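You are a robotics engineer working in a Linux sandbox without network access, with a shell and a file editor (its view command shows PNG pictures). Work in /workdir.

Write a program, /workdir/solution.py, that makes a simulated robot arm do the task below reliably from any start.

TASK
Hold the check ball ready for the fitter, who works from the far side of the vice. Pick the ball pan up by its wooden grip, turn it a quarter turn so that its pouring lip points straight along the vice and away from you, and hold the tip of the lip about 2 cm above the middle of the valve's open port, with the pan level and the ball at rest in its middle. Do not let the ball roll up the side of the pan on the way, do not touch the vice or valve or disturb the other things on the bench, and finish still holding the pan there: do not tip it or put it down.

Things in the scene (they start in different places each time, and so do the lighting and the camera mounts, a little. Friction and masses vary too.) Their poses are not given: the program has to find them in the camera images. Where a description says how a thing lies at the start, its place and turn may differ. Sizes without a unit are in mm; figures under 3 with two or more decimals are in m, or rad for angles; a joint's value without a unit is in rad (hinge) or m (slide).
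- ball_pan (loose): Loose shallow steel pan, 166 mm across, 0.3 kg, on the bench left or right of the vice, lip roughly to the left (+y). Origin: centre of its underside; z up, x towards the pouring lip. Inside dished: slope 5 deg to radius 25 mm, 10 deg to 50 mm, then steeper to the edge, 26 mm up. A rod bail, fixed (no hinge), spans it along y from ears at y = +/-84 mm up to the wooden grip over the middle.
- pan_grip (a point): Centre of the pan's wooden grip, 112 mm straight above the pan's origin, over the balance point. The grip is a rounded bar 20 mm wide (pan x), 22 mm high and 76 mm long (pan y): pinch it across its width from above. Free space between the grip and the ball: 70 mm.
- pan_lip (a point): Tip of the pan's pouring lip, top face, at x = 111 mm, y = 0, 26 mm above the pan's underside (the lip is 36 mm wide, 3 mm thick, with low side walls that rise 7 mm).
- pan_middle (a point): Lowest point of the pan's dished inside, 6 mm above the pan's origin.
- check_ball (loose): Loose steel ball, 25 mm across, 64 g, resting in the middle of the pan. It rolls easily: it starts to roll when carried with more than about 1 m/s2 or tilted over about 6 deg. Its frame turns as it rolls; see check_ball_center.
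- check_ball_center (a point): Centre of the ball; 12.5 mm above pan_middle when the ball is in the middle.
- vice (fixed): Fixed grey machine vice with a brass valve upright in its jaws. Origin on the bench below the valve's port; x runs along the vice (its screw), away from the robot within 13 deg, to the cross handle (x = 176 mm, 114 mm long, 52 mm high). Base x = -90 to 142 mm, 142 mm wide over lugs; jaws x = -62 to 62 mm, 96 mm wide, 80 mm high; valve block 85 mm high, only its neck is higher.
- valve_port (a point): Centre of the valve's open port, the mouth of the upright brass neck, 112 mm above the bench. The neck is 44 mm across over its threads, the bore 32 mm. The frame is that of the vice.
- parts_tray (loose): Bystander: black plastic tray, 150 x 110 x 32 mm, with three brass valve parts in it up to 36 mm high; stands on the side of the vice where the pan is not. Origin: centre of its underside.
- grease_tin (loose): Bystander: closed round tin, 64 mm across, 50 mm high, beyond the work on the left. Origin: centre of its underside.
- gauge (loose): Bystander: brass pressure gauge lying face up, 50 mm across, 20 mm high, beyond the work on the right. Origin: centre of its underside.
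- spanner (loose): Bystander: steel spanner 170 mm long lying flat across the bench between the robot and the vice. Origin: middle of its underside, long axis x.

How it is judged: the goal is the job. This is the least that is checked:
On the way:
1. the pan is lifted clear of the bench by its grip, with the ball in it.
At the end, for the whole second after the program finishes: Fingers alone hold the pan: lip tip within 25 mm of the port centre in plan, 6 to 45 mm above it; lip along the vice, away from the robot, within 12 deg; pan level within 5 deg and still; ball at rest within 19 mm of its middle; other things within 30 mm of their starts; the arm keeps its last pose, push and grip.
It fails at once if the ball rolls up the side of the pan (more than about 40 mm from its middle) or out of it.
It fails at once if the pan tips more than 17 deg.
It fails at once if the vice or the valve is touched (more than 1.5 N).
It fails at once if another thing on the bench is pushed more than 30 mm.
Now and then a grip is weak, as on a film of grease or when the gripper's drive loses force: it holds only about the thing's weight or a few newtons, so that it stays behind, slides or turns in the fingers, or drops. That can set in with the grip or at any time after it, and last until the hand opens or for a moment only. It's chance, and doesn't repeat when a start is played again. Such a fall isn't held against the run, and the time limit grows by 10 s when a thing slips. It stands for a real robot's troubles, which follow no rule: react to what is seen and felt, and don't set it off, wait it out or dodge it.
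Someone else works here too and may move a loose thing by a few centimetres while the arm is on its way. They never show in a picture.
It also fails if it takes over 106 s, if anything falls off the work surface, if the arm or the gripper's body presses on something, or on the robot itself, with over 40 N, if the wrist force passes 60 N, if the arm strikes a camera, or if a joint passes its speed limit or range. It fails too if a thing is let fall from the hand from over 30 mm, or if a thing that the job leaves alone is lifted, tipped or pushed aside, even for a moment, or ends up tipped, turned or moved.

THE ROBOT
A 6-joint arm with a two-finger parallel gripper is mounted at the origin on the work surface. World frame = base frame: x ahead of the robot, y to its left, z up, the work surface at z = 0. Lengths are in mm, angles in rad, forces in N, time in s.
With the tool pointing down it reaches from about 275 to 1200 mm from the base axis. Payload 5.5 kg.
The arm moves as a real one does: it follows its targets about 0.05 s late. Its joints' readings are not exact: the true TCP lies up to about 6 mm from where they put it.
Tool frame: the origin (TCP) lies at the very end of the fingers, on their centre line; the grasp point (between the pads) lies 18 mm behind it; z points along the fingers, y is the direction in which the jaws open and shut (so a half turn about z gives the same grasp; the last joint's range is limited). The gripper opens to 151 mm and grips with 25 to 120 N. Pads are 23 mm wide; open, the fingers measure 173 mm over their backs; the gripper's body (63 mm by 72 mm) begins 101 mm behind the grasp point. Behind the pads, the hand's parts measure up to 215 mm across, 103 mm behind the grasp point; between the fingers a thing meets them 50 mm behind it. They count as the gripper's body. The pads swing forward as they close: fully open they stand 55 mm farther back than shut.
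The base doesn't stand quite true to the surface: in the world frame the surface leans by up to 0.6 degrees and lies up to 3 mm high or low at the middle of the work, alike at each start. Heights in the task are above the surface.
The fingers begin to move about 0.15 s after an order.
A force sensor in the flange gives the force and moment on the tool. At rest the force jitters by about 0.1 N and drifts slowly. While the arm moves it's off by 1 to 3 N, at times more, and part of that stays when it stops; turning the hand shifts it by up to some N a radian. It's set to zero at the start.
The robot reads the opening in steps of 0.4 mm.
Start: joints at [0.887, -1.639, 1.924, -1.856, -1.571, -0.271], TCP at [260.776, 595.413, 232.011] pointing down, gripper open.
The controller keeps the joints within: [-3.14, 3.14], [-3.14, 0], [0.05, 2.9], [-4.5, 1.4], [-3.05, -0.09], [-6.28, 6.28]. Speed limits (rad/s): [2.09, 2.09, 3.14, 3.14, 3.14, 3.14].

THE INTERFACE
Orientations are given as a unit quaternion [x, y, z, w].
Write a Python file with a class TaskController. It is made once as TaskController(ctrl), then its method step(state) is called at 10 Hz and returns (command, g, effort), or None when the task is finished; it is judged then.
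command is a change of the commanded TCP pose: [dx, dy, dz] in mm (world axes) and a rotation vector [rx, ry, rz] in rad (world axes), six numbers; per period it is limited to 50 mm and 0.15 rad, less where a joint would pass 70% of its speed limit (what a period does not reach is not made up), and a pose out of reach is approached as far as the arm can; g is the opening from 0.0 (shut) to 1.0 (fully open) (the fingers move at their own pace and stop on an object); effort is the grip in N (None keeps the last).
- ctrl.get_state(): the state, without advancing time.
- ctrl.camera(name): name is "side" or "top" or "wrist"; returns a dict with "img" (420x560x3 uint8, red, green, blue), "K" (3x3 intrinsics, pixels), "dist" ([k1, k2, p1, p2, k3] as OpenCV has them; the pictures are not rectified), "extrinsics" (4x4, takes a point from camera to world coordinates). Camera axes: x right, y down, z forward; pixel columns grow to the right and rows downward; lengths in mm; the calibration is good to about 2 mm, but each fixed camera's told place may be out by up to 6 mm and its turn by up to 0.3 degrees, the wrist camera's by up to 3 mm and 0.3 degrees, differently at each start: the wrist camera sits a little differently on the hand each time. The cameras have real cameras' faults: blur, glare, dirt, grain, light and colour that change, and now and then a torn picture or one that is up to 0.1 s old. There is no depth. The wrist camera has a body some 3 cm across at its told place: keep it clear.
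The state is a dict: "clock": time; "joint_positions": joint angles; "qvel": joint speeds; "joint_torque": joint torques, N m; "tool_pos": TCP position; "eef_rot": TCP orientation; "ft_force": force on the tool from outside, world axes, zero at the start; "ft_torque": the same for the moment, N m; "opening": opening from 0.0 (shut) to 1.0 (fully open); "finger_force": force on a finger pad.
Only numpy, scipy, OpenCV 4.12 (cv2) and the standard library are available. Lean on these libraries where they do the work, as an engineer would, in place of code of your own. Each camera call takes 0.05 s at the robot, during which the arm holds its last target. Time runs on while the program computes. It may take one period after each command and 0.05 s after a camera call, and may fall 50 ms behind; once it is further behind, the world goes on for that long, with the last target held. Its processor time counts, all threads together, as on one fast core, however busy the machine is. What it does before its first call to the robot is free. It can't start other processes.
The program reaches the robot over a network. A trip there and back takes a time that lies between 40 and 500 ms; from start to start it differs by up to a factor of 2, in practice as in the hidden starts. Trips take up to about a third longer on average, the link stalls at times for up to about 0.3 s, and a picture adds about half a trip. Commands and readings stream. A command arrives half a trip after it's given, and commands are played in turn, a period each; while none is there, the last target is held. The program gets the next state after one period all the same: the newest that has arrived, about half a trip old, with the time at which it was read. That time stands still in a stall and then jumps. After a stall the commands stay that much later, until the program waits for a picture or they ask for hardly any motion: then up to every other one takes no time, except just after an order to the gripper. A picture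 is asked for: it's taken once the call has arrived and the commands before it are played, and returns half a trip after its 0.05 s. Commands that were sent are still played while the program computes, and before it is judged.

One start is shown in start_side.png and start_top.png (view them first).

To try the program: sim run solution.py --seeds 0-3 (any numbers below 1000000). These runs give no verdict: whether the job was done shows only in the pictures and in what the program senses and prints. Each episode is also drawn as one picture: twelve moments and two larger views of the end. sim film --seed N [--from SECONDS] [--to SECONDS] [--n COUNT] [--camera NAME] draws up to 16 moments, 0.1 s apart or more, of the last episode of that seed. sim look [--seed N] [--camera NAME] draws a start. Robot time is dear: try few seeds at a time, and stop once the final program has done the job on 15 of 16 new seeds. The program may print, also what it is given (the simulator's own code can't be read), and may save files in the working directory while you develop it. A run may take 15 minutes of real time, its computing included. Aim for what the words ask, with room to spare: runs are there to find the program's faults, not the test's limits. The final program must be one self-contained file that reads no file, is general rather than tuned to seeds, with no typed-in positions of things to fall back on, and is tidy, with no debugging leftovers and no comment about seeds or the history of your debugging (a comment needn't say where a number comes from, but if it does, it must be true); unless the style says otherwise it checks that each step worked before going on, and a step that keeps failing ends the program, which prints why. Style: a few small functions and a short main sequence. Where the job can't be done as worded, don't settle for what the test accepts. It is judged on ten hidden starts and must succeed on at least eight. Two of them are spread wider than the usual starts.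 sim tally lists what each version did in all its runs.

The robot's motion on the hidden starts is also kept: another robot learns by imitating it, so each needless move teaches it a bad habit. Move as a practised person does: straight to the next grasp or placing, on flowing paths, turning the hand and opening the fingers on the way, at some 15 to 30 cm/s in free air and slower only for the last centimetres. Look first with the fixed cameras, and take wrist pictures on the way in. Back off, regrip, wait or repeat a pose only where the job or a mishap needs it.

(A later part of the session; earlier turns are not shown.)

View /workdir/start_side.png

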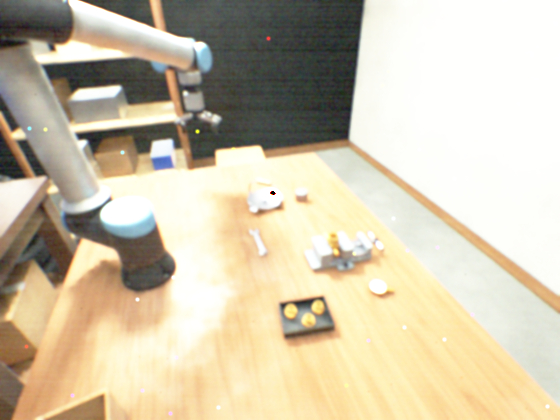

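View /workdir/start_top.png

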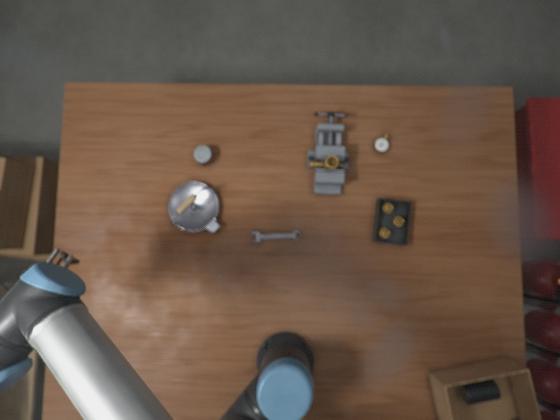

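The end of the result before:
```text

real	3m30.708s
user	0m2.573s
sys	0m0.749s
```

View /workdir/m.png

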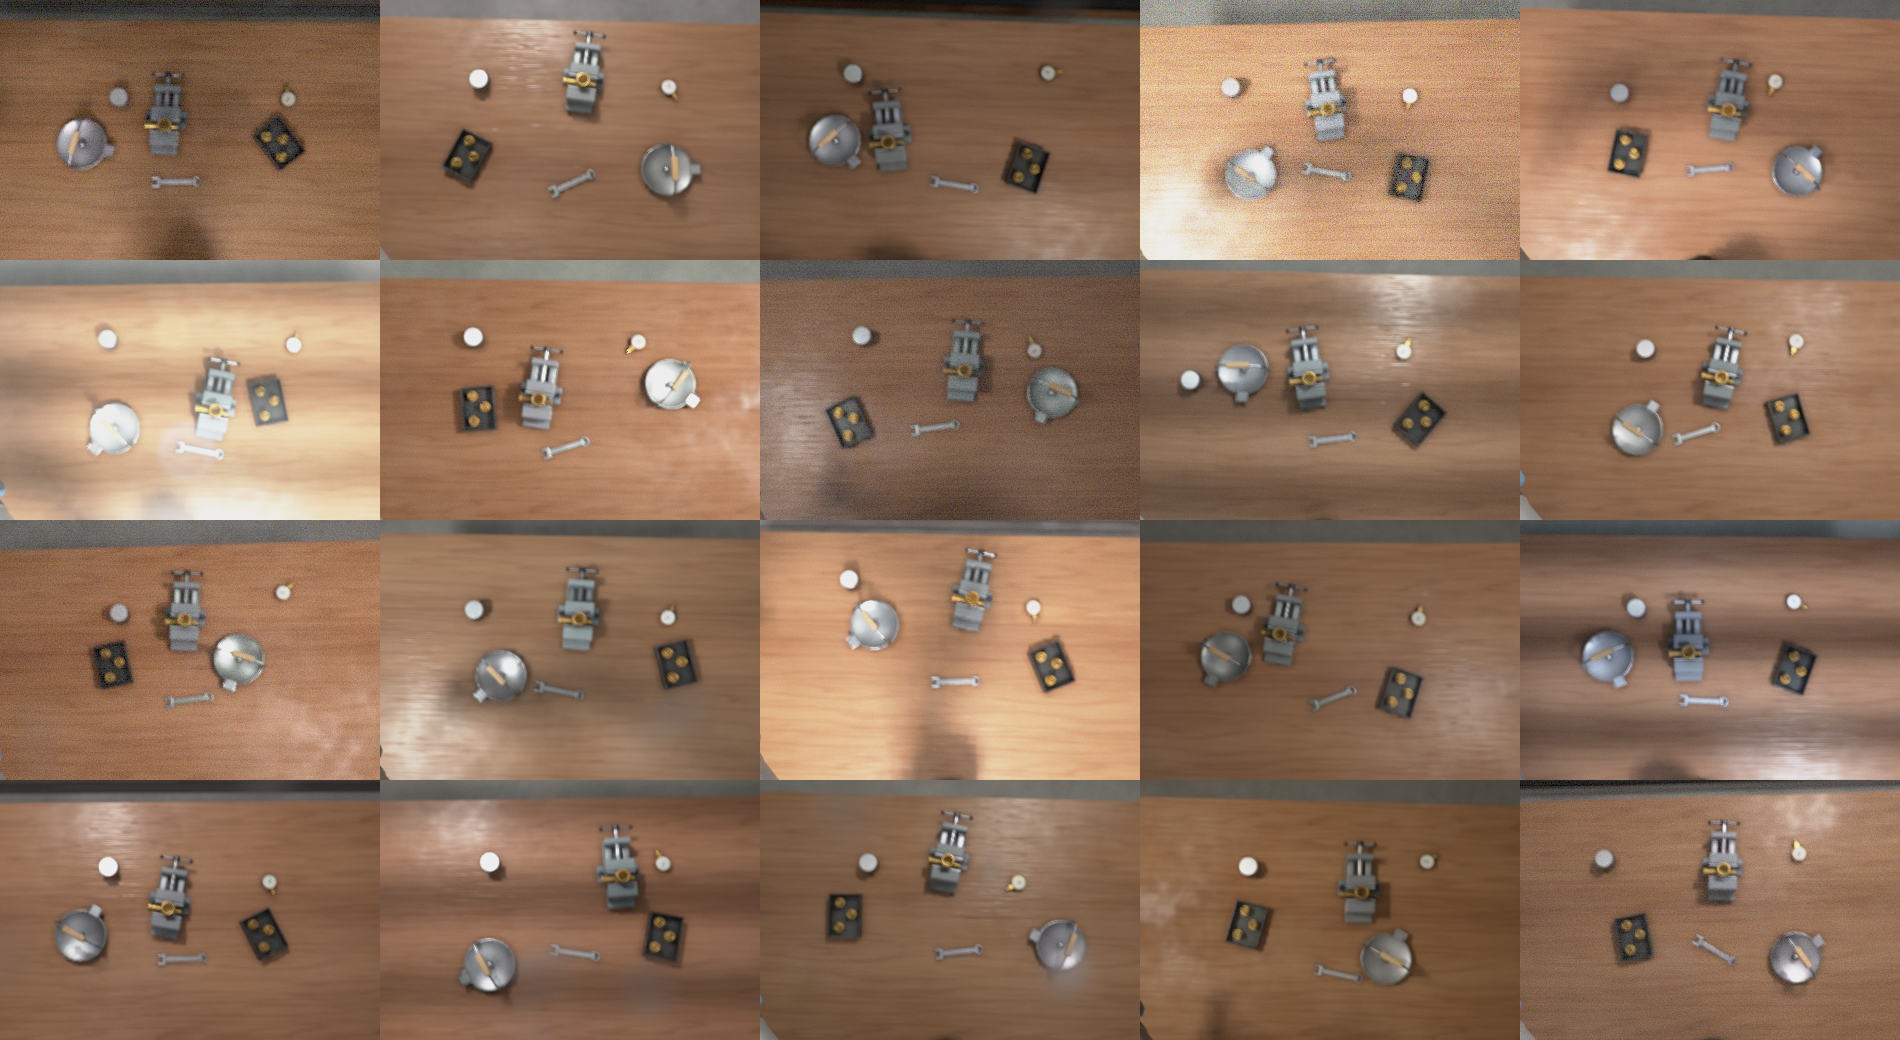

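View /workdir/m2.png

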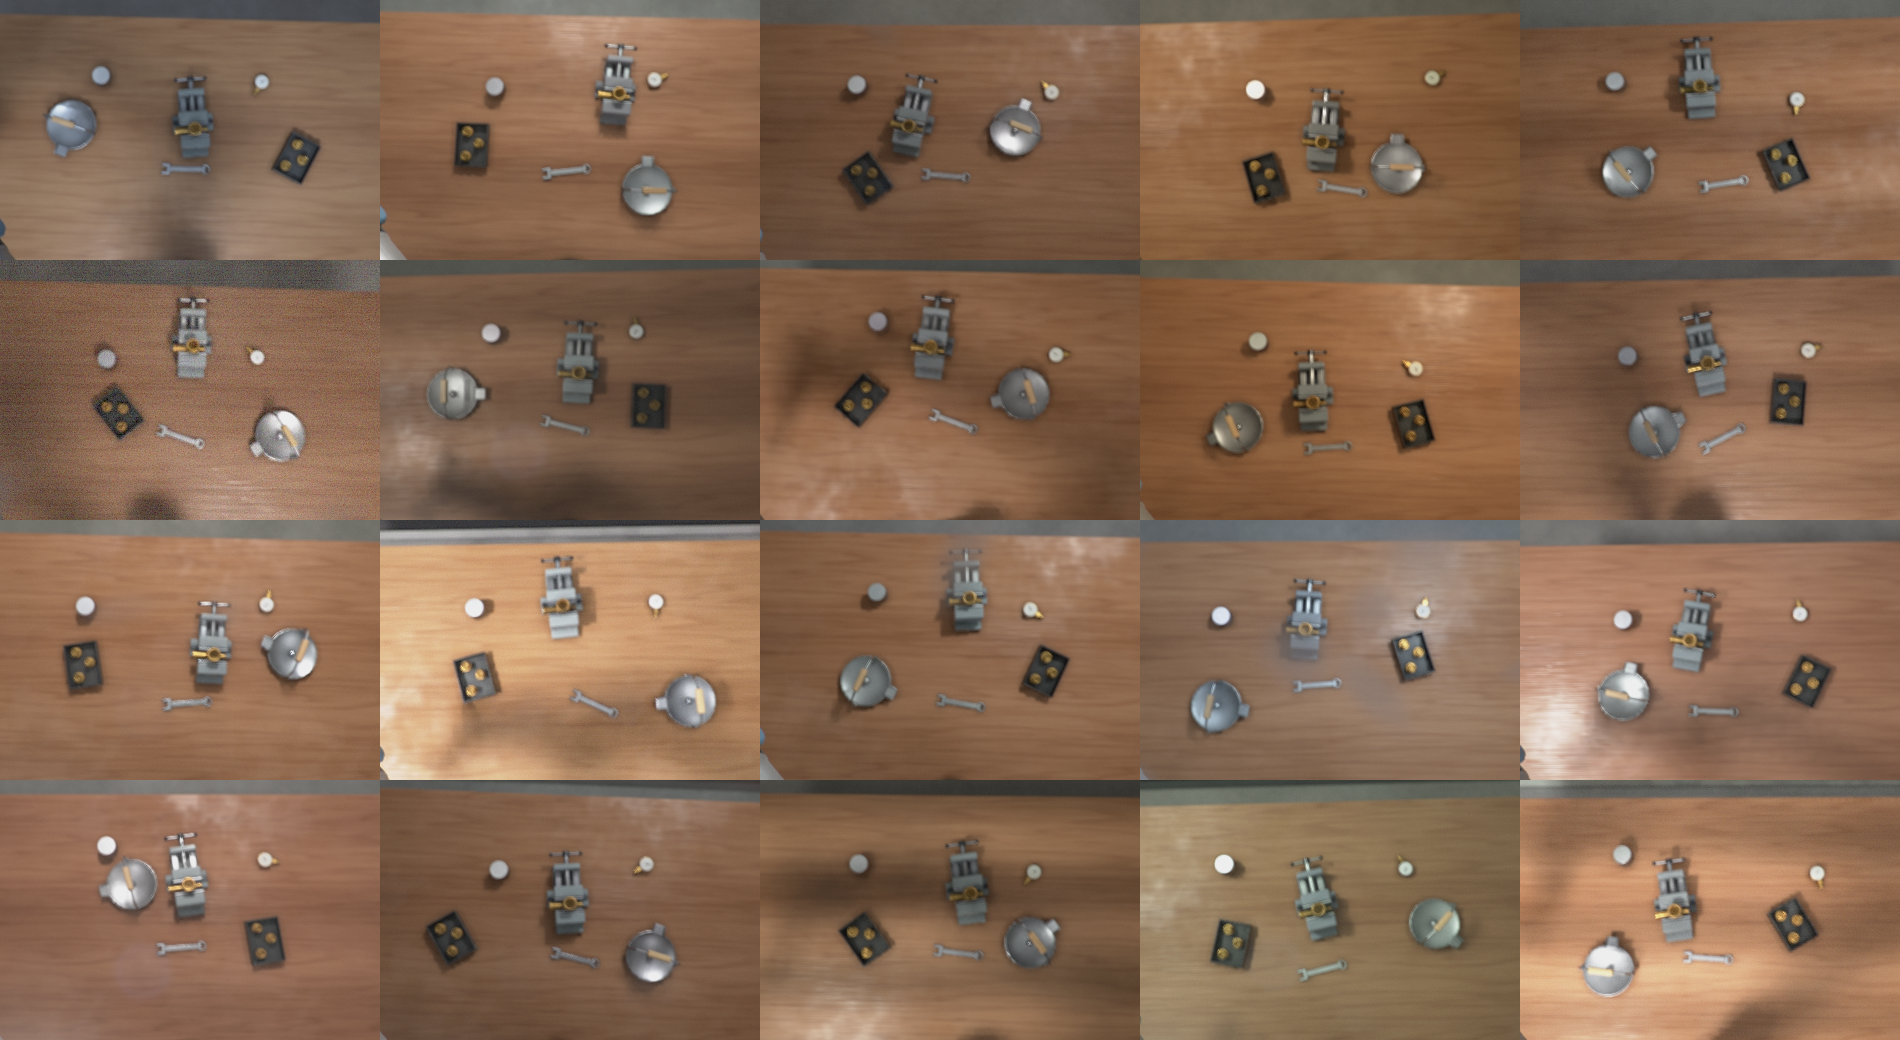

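```bash
cd /workdir; cat > v0.py <<'E'
import cv2,numpy as np,pickle
cam=pickle.load(open('data/p_0.pk','rb'))['top']
rows=[]
for i in [0,9,11,13,39,44]:
    im=cv2.imread(f'looks/top_{i}.png')[90:290,140:440]
    f=cv2.GaussianBlur(im.astype(np.float32),(0,0),0.8)+8
    s=np.log(f[...,0]/f[...,2]); y=np.log(f[...,1]/f[...,0])-0.55*np.log(f[...,2]/f[...,0])
    n=lambda a:cv2.cvtColor(cv2.normalize(a,None,0,255,cv2.NORM_MINMAX).astype(np.uint8),cv2.COLOR_GRAY2BGR)
    rows.append(cv2.resize(np.hstack([im,n(s),n(y)]),None,fx=2,fy=2,interpolation=cv2.INTER_CUBIC))
cv2.imwrite('m.png',np.vstack(rows[:3]));cv2.imwrite('m2.png',np.vstack(rows[3:]))
E
python3 v0.py
```

View /workdir/m.png

View /workdir/m2.png

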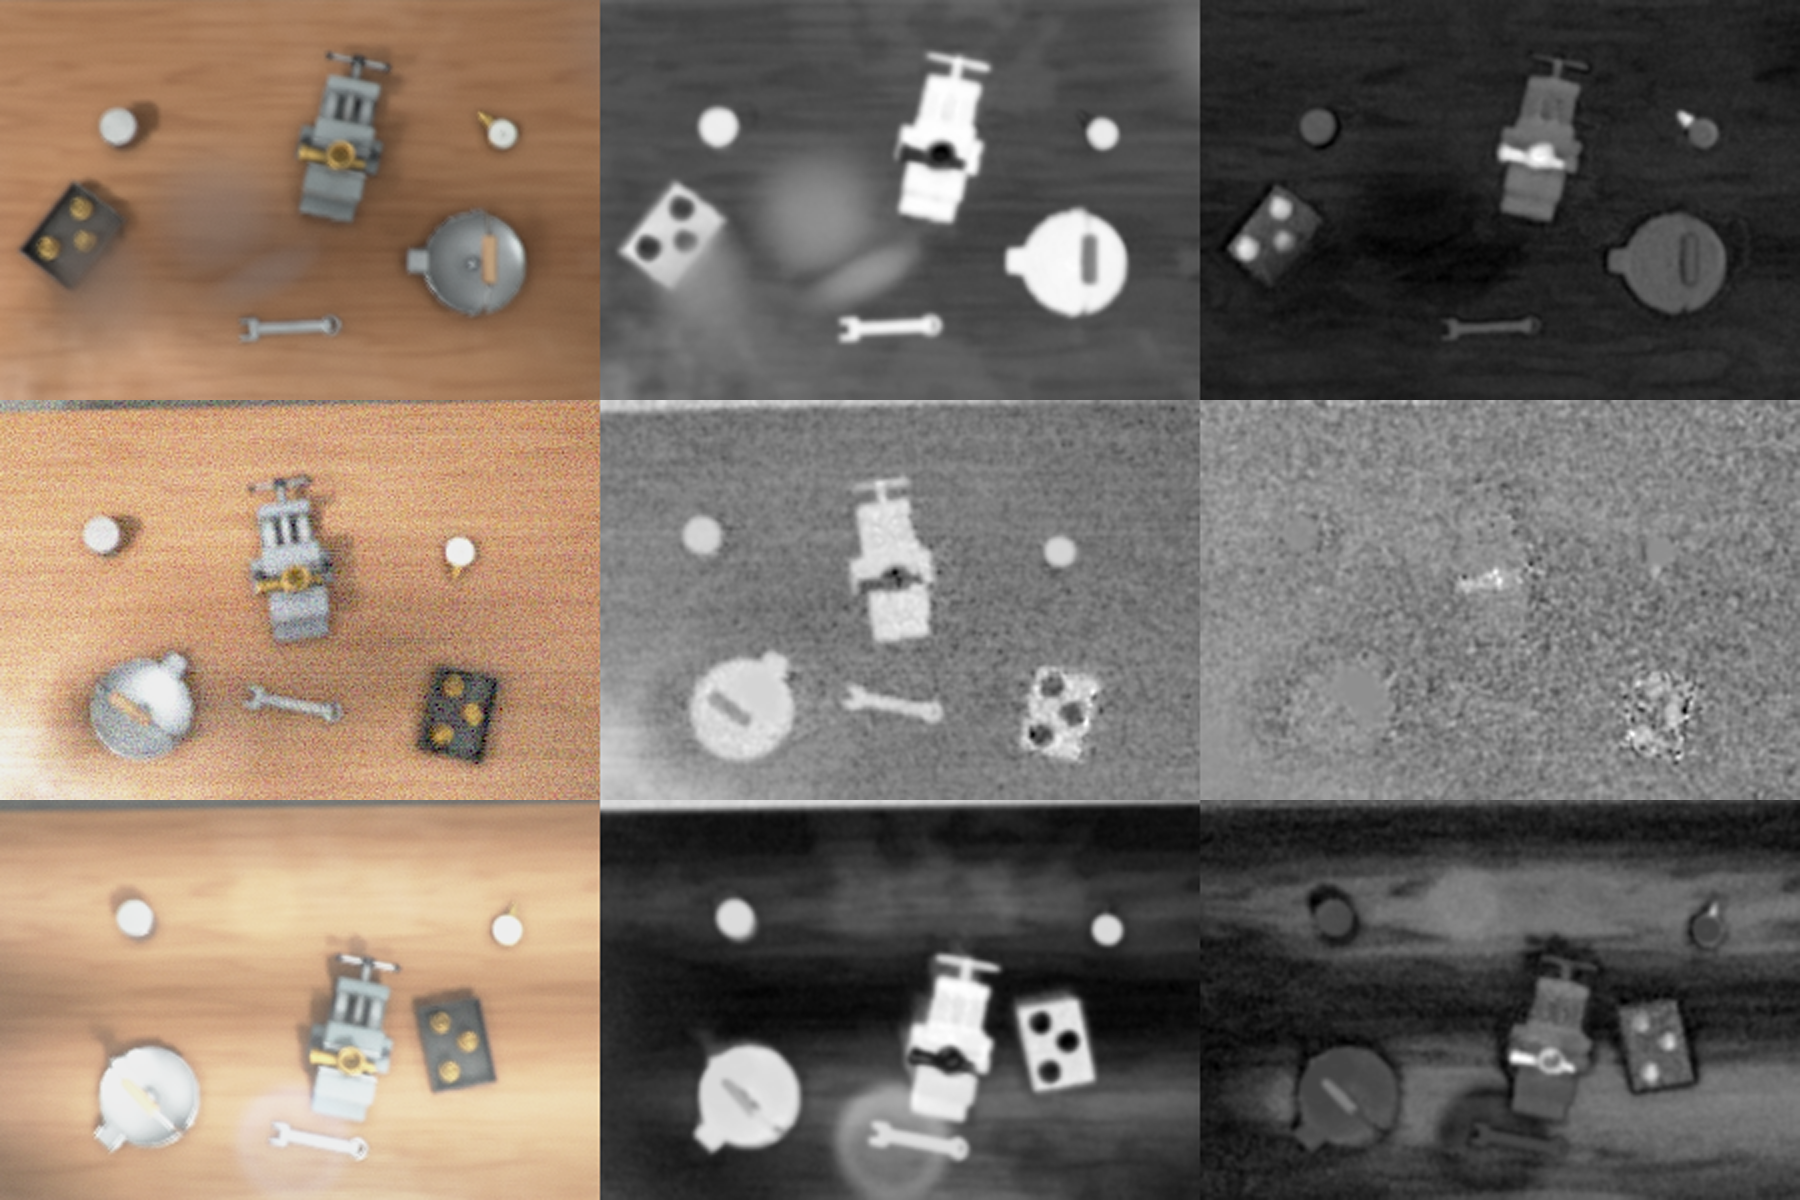

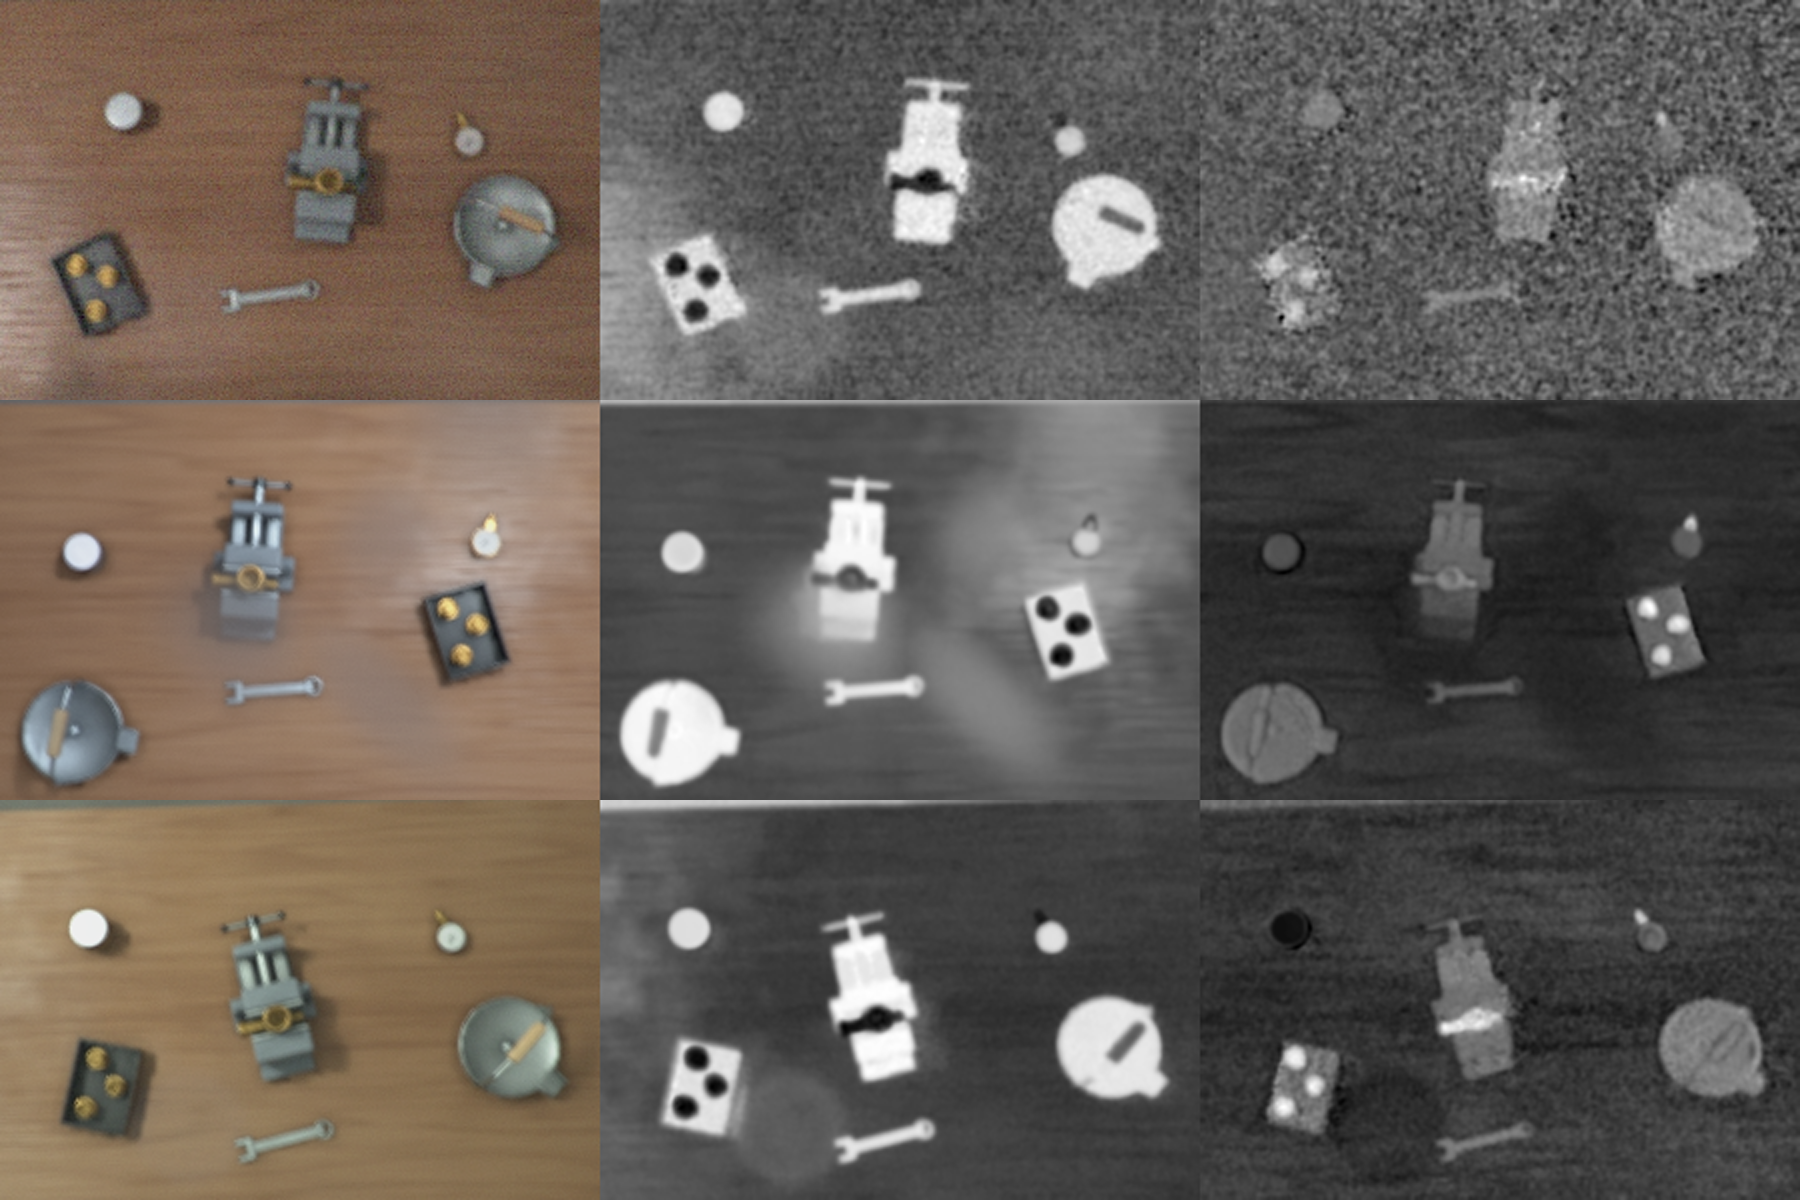

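```bash
cd /workdir; cat > probe2.py <<'E'
import numpy as np, pickle, glob, cv2
from scipy.spatial.transform import Rotation as Rot
np.set_printoptions(precision=3, suppress=True, linewidth=150)
def steel(img):
    f=cv2.GaussianBlur(img.astype(np.float32),(0,0),0.8)+8
    return np.log(f[...,2]/f[...,0])
def project(cam,P):
    T=np.linalg.inv(cam['extrinsics'])
    return cv2.projectPoints(P.reshape(-1,3).astype(float),cv2.Rodrigues(T[:3,:3])[0],T[:3,3],cam['K'],np.array(cam['dist']))[0].reshape(P.shape[:-1]+(2,)).astype(np.float32)
def plan(cam,z):
    X,Y=np.meshgrid(np.arange(250,1050,4.),np.arange(-600,600,4.),indexing='ij')
    return X,Y,cv2.remap(steel(cam['img']),project(cam,np.dstack([X,Y,0*X+z])),None,cv2.INTER_LINEAR,borderMode=cv2.BORDER_REPLICATE)
def search(cam,z,fn,n,yaws):
    X,Y,v=plan(cam,z); a,b=np.mgrid[-n:n+1,-n:n+1]*4.; best=(-1,)
    for t in yaws:
        T=fn(a*np.cos(t)+b*np.sin(t),-a*np.sin(t)+b*np.cos(t)).astype(np.float32)
        _,m,_,(j,i)=cv2.minMaxLoc(cv2.matchTemplate(v,T,cv2.TM_CCOEFF_NORMED))
        best=max(best,(m,X[i+n,0],Y[0,j+n],t))
    return best
pan=lambda x,y:(np.hypot(x,y)<83)|((x>0)&(x<111)&(abs(y)<18))
vice=lambda x,y:(abs(y)<46)&(x>-95)&(x<135)&(np.hypot(x,y)>22)&(abs(x)>10)
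class TaskController:
    def __init__(s, ctrl):
        s.c=ctrl; s.gen=s.main(); s.log=[]; s.pics=[]; s.g=1.
    def step(s, st):
        s.st=st; s.log.append(st); r=next(s.gen,None)
        if r is None: pickle.dump((s.log,s.pics),open(f'/workdir/data/q_{len(glob.glob("/workdir/data/q_*"))}.pk','wb'))
        return r
    def pic(s,n='wrist'):
        c=s.c.camera(n); c['st']=s.c.get_state(); c['p']=s.p.copy(); c['name']=n; s.pics.append(c); return c
    def go(s,p,v=250):
        d=np.array(p)-s.p; n=int(max(8,18.75*np.linalg.norm(d[:3])/v,18.75*abs(d[3])/1.2, np.sqrt(5.8*np.linalg.norm(d[:3])/(v*2.5))*10))
        t=np.linspace(0,1,n+1); 
        for k in np.diff(10*t**3-15*t**4+6*t**5):
            s.p+=k*d; yield [*(k*d[:3]),0,0,k*d[3]],s.g,60
    def main(s):
        R=Rot.from_quat(s.st['eef_rot']).as_matrix(); s.p=np.r_[s.st['tool_pos'],np.arctan2(R[1,1],R[0,1])]
        c=s.pic('top'); P=search(c,26,pan,30,np.radians(np.arange(0,360,5))); V=search(c,80,vice,38,np.radians(np.arange(-15,16,2))); print(P,V)
        s.g=0.5
        yield from s.go([V[1],V[2]+40,200,0]); s.pic()
        y=(P[3]+np.pi/2)%np.pi-np.pi/2; off=y-P[3]
        yield from s.go([P[1],P[2],170,y]); s.pic()
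        yield from s.go([P[1],P[2],94,y]); s.pic()
        s.g=0
        for i in range(15): yield [0]*6,0,60
        s.pic()
        yield from s.go([P[1],P[2],214,y],150); s.pic()
        y2=y+(V[3]+off-y+np.pi)%(2*np.pi)-np.pi
        u=np.array([np.cos(V[3]),np.sin(V[3])])
        yield from s.go([*(V[1:3]-156*u),214,y2],160); s.pic()
        yield from s.go([*(V[1:3]-111*u),204,y2],100); s.pic(); s.pic('side'); s.pic('top')
        for i in range(10): yield [0]*6,0,60
E
sim run probe2.py --seeds 0-1; ls data pics
```

```text
seed 0: ran (23.21 s, 0.07 s of it while the program computed)
  peaks (forces smoothed over 0.04 s; joint_speed as a share of its limit): {'wrist_N': 8.03, 'joint_speed': 0.53}
  printed:
    (0.9082526564598083, np.float64(482.0), np.float64(-304.0), np.float64(1.4835298641951802)) (0.8479830026626587, np.float64(650.0), np.float64(-76.0), np.float64(-0.19198621771937624))
seed 1: ran (25.16 s, 0.12 s of it while the program computed)
  peaks (forces smoothed over 0.04 s; joint_speed as a share of its limit): {'wrist_N': 7.82, 'joint_speed': 0.35}
  printed:
    (0.9096681475639343, np.float64(542.0), np.float64(-292.0), np.float64(4.276056667386108)) (0.8190935254096985, np.float64(506.0), np.float64(80.0), np.float64(0.19198621771937624))
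seed 0 drawn, picture: /workdir/pics/film_3_0.png
seed 1 drawn, picture: /workdir/pics/film_3_1.png
2 run
data:
p_0.pk
q_0.pk
q_1.pk

pics:
film_3_0.png
film_3_1.png
look_1.png
look_2.png
look_3.png
look_4.png
look_5.png
look_6.png
look_7.png
look_8.png
```

```bash
cd /workdir; python3 -c "
import cv2,numpy as np,pickle
np.set_printoptions(precision=2, suppress=True, linewidth=170)
for k in (0,1):
    log,pics=pickle.load(open(f'data/q_{k}.pk','rb'))
    ims=[p['img'][...,::-1] for p in pics[1:]]
    cv2.imwrite(f'm{k}.png',np.vstack([np.hstack(ims[i*3:i*3+3]) for i in range(3)]))
    print([(p['st']['clock'],p['st']['tool_pos']-p['p'][:3]) for p in pics])
log,pics=pickle.load(open(f'data/q_0.pk','rb'))
for s in log[::2]: print(round(s['clock'],2),s['tool_pos'],s['ft_force'],s['ft_torque'],round(s['opening']*151,1),round(s['finger_force'],1))
"
```

View /workdir/m0.png

View /workdir/m1.png

View /workdir/pics/film_3_0.png

```text
[(0.325, array([0., 0., 0.])), (6.4333, array([ 0., -0.,  0.])), (9.2417, array([-0.  , -0.01, -0.  ])), (10.575, array([-0.01,  0.01, -0.03])), (12.5917, array([ 0.32, -0.41,  0.44])), (14.6083, array([-0.21,  0.24, -0.39])), (18.075, array([-0.28,  0.15, -0.38])), (19.6333, array([-0.29,  0.14, -0.4 ])), (20.1333, array([-0.3 ,  0.14, -0.39])), (20.6167, array([-0.3 ,  0.14, -0.39]))]
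[(0.4, array([ 0., -0.,  0.])), (5.175, array([ 0., -0.,  0.])), (8.9, array([-0.  , -0.01, -0.  ])), (10.35, array([-0.01,  0.  , -0.02])), (12.475, array([ 0.36, -0.35,  0.45])), (14.5, array([-0.19,  0.19, -0.33])), (19.65, array([-0.21,  0.08, -0.29])), (21.3, array([-0.23,  0.07, -0.3 ])), (21.8583, array([-0.23,  0.07, -0.29])), (22.45, array([-0.23,  0.07, -0.29]))]
0.0 [260.78 595.41 232.01] [0. 0. 0.] [-0. -0.  0.] 150.9 0.0
0.59 [260.78 595.41 232.01] [-0.15  0.21 -0.12] [-0.    0.    0.01] 150.9 0.0
0.8 [260.81 595.38 232.01] [-0.18  0.09  0.27] [ 0.01 -0.01  0.  ] 150.9 0.0
1.02 [261.22 594.7  231.97] [ 0.08 -0.03 -0.25] [-0.   -0.01  0.01] 130.8 0.0
1.2 [262.7  592.29 231.85] [ 0.22  0.67 -0.38] [ 0.01  0.01 -0.01] 98.3 0.0
1.39 [265.99 586.96 231.58] [-0.5   0.75 -0.5 ] [ 0.03  0.01 -0.01] 75.4 0.0
1.58 [271.5  578.03 231.13] [-0.21  0.86  0.08] [ 0.04  0.02 -0.01] 75.4 0.0
1.82 [281.64 561.6  230.3 ] [-0.24  0.37 -0.55] [ 0.02 -0.01 -0.  ] 75.4 0.0
2.0 [290.23 547.68 229.6 ] [-0.66  0.49 -0.14] [ 0.05  0.05 -0.01] 75.4 0.0
2.22 [305.66 522.66 228.34] [-1.44  0.08 -0.13] [0.05 0.04 0.01] 75.4 0.0
2.41 [322.06 496.09 226.99] [-0.29  0.53 -0.45] [ 0.03  0.04 -0.01] 75.4 0.0
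2.61 [341.73 464.2  225.38] [-0.74  0.24 -0.42] [0.03 0.02 0.  ] 75.4 0.0
2.77 [358.93 436.3  223.97] [-0.46  1.84 -0.99] [0.07 0.08 0.  ] 75.4 0.0
3.01 [387.55 389.93 221.62] [-2.11 -0.48  0.08] [0.03 0.04 0.01] 75.4 0.0
3.22 [413.9  347.23 219.45] [-1.38 -0.17  0.6 ] [0.03 0.04 0.  ] 75.4 0.0
3.41 [438.96 306.56 217.39] [-2.17  0.19  0.03] [ 0.02  0.05 -0.  ] 75.4 0.0
3.61 [465.46 263.57 215.21] [-1.7   0.73 -1.54] [0.01 0.05 0.  ] 75.4 0.0
3.8 [490.66 222.67 213.12] [-1.36 -0.01  0.31] [-0.01  0.07  0.  ] 75.4 0.0
4.01 [517.26 179.51 210.94] [-1.68  1.05 -0.3 ] [-0.    0.05  0.01] 75.4 0.0
4.22 [542.46 138.61 208.87] [-1.4  -0.26  0.53] [-0.    0.03  0.  ] 75.4 0.0
4.42 [564.83 102.29 207.02] [-2.64  0.81  0.01] [-0.    0.05  0.  ] 75.4 0.0
4.61 [584.19  70.84 205.42] [-2.25  0.6  -0.03] [-0.01  0.06  0.01] 75.4 0.0
4.81 [601.89  42.09 203.96] [-2.43 -0.41 -0.19] [-0.02  0.06  0.01] 75.4 0.0
5.02 [617.35  16.99 202.68] [-2.11 -0.14 -0.21] [-0.01  0.07  0.01] 75.4 0.0
5.21 [628.77  -1.55 201.76] [-2.34 -0.44 -0.38] [-0.03  0.07 -0.  ] 75.4 0.0
5.42 [638.11 -16.72 200.96] [-2.72  0.33 -0.59] [-0.03  0.06 -0.  ] 75.4 0.0
5.59 [643.63 -25.67 200.51] [-3.1   0.22  0.06] [-0.05  0.05  0.01] 75.4 0.0
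5.78 [647.32 -31.66 200.21] [-2.39 -0.19  0.14] [-0.05  0.04  0.01] 75.4 0.0
6.52 [650. -36. 200.] [-2.49  0.4  -0.29] [0.   0.07 0.01] 75.4 0.0
6.73 [650. -36. 200.] [-2.36  0.38 -0.1 ] [ 0.    0.07 -0.01] 75.4 0.0
6.93 [649.61 -36.64 199.94] [-2.44  0.65  0.18] [0.03 0.08 0.01] 75.4 0.0
7.12 [646.08 -42.28 199.31] [-2.71  0.82  0.75] [0.08 0.05 0.  ] 75.4 0.0
7.33 [635.52 -59.16 197.43] [-2.76  0.14 -0.16] [0.05 0.07 0.  ] 75.4 0.0
7.53 [618.97 -85.49 194.41] [-3.45  0.45 -0.08] [0.04 0.08 0.01] 75.4 0.0
7.73 [ 594.95 -124.    190.19] [-5.22  0.06  0.3 ] [-0.01  0.13 -0.01] 75.4 0.0
7.92 [ 569.46 -164.67  185.64] [-6.19 -0.85  0.89] [-0.08  0.19  0.01] 75.4 0.0
8.12 [ 542.49 -207.67  180.81] [-7.44 -3.12  0.44] [-0.14  0.23 -0.01] 75.4 0.0
8.28 [ 523.9  -237.29  177.49] [-6.67 -4.44 -0.  ] [-0.21  0.25 -0.02] 75.4 0.0
8.52 [ 500.14 -275.1   173.23] [-8.02 -5.66 -0.13] [-0.31  0.31 -0.02] 75.4 0.0
8.72 [ 488.05 -294.36  171.07] [-7.1  -6.9   0.49] [-0.32  0.3  -0.04] 75.4 0.0
9.44 [ 482. -304.  170.] [-7.38 -6.64  0.3 ] [-0.24  0.25 -0.03] 75.4 0.0
9.63 [ 482.03 -304.03  169.07] [-6.94 -6.7  -0.19] [-0.24  0.23 -0.05] 75.4 0.0
9.82 [ 482.28 -304.3   160.23] [-6.5  -6.66  1.85] [-0.25  0.2  -0.03] 75.4 0.0
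10.03 [ 482.1  -304.11  127.8 ] [-6.95 -5.24 -0.78] [-0.21  0.25 -0.05] 75.4 0.0
10.78 [ 482. -304.   94.] [-7.17 -6.54  0.27] [-0.23  0.24 -0.03] 75.4 0.0
10.97 [ 482. -304.   94.] [-7.13 -6.61  0.27] [-0.23  0.23 -0.05] 75.4 0.0
11.18 [ 482. -304.   94.] [-7.28 -6.54 -0.1 ] [-0.24  0.23 -0.04] 51.8 0.0
11.37 [ 482.   -304.03   94.01] [ -9.33 -13.2    2.98] [-2.    0.77 -0.01] 21.1 1.8
11.53 [ 482.32 -304.41   94.45] [-6.65 -7.42  4.44] [-0.52  0.03 -0.03] 18.0 60.0
11.78 [ 482.32 -304.41   94.44] [-6.31 -7.27  4.19] [-0.52  0.03 -0.04] 18.0 60.0
11.97 [ 482.32 -304.41   94.44] [-6.44 -7.58  3.95] [-0.53  0.03 -0.02] 18.0 60.0
12.69 [ 482.32 -304.41   94.44] [-6.52 -7.33  4.08] [-0.53  0.03 -0.04] 18.0 60.0
12.89 [ 482.32 -304.41   94.45] [-6.42 -7.44  3.77] [-0.56 -0.   -0.04] 18.0 60.0
13.08 [ 481.74 -303.7    95.44] [-6.83 -6.16 -3.66] [-0.2   0.27 -0.04] 18.0 58.9
13.27 [ 481.62 -303.56  101.14] [-7.56 -6.35 -5.58] [-0.25  0.26 -0.04] 18.0 58.9
13.49 [ 481.67 -303.61  122.93] [-7.8  -6.18 -4.83] [-0.24  0.24 -0.03] 18.0 58.9
13.66 [ 481.76 -303.71  146.14] [-7.11 -6.6  -4.31] [-0.25  0.22 -0.04] 18.0 59.0
13.89 [ 481.87 -303.84  179.99] [-7.03 -6.59 -4.09] [-0.26  0.19 -0.05] 18.0 59.0
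14.08 [ 481.92 -303.9   201.16] [-7.08 -6.47 -2.66] [-0.28  0.18 -0.03] 18.0 59.0
14.81 [ 481.79 -303.76  213.6 ] [-6.86 -6.7  -4.19] [-0.26  0.22 -0.04] 18.0 59.0
14.97 [ 481.81 -303.7   213.6 ] [-7.16 -6.81 -4.08] [-0.26  0.22 -0.03] 18.0 59.0
15.21 [ 481.9  -301.95  213.6 ] [-7.3  -6.99 -3.85] [-0.3   0.23 -0.04] 18.0 59.0
15.38 [ 482.2  -296.76  213.6 ] [-7.37 -7.11 -4.07] [-0.29  0.24 -0.03] 18.0 59.0
15.6 [ 482.93 -283.92  213.59] [-6.76 -6.53 -3.72] [-0.23  0.22 -0.04] 18.0 59.0
15.8 [ 484.02 -265.31  213.61] [-6.93 -4.97 -4.03] [-0.22  0.22 -0.02] 18.0 59.0
15.98 [ 485.32 -243.02  213.61] [-6.83 -4.39 -3.96] [-0.19  0.22 -0.01] 18.0 59.0
16.19 [ 486.83 -216.93  213.62] [-5.94 -3.81 -4.26] [-0.17  0.21 -0.01] 18.0 59.0
16.4 [ 488.7  -184.23  213.62] [-6.94 -3.13 -3.66] [-0.1   0.18 -0.01] 18.0 59.0
16.59 [ 490.31 -156.24  213.63] [-5.9  -1.75 -4.41] [-0.07  0.18  0.  ] 18.0 59.0
16.77 [ 491.91 -127.87  213.62] [-4.86 -0.44 -3.67] [ 0.03  0.14 -0.01] 18.0 59.0
17.0 [493.68 -97.08 213.63] [-3.4  -0.43 -3.9 ] [0.02 0.09 0.01] 18.0 59.0
17.19 [494.88 -75.92 213.63] [-2.24  0.18 -4.03] [ 0.12  0.04 -0.  ] 18.0 59.0
17.4 [495.81 -59.49 213.62] [-2.42  0.23 -4.15] [ 0.07  0.04 -0.  ] 18.0 59.0
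17.61 [496.35 -50.05 213.62] [-1.75  0.96 -4.33] [0.05 0.03 0.01] 18.0 59.0
18.31 [496.58 -46.09 213.62] [-1.45  0.08 -3.72] [-0.01  0.04  0.01] 18.0 59.0
18.49 [496.83 -46.14 213.57] [-1.29  0.3  -3.8 ] [0.01 0.04 0.  ] 18.0 59.0
18.7 [501.81 -47.1  212.47] [-1.46  0.07 -4.12] [0.01 0.07 0.01] 18.0 59.0
18.9 [515.29 -49.74 209.43] [-1.26  0.32 -4.06] [0.01 0.05 0.  ] 18.0 59.0
19.12 [531.88 -52.97 205.62] [-1.51  0.49 -3.44] [ 0.02 -0.02 -0.01] 18.0 59.0
20.82 [540.74 -54.68 203.61] [-1.5   0.34 -4.04] [ 0.    0.05 -0.  ] 18.0 59.0
21.02 [540.74 -54.68 203.61] [-1.8   0.42 -3.9 ] [-0.01  0.04  0.01] 18.0 59.0
21.22 [540.74 -54.68 203.61] [-1.4   0.23 -3.99] [0.   0.04 0.01] 18.0 59.0
21.42 [540.74 -54.68 203.61] [-1.75  0.42 -4.1 ] [-0.01  0.04  0.01] 18.0 59.0
21.62 [540.74 -54.68 203.61] [-1.63  0.45 -4.05] [0.01 0.03 0.01] 18.0 59.0
```

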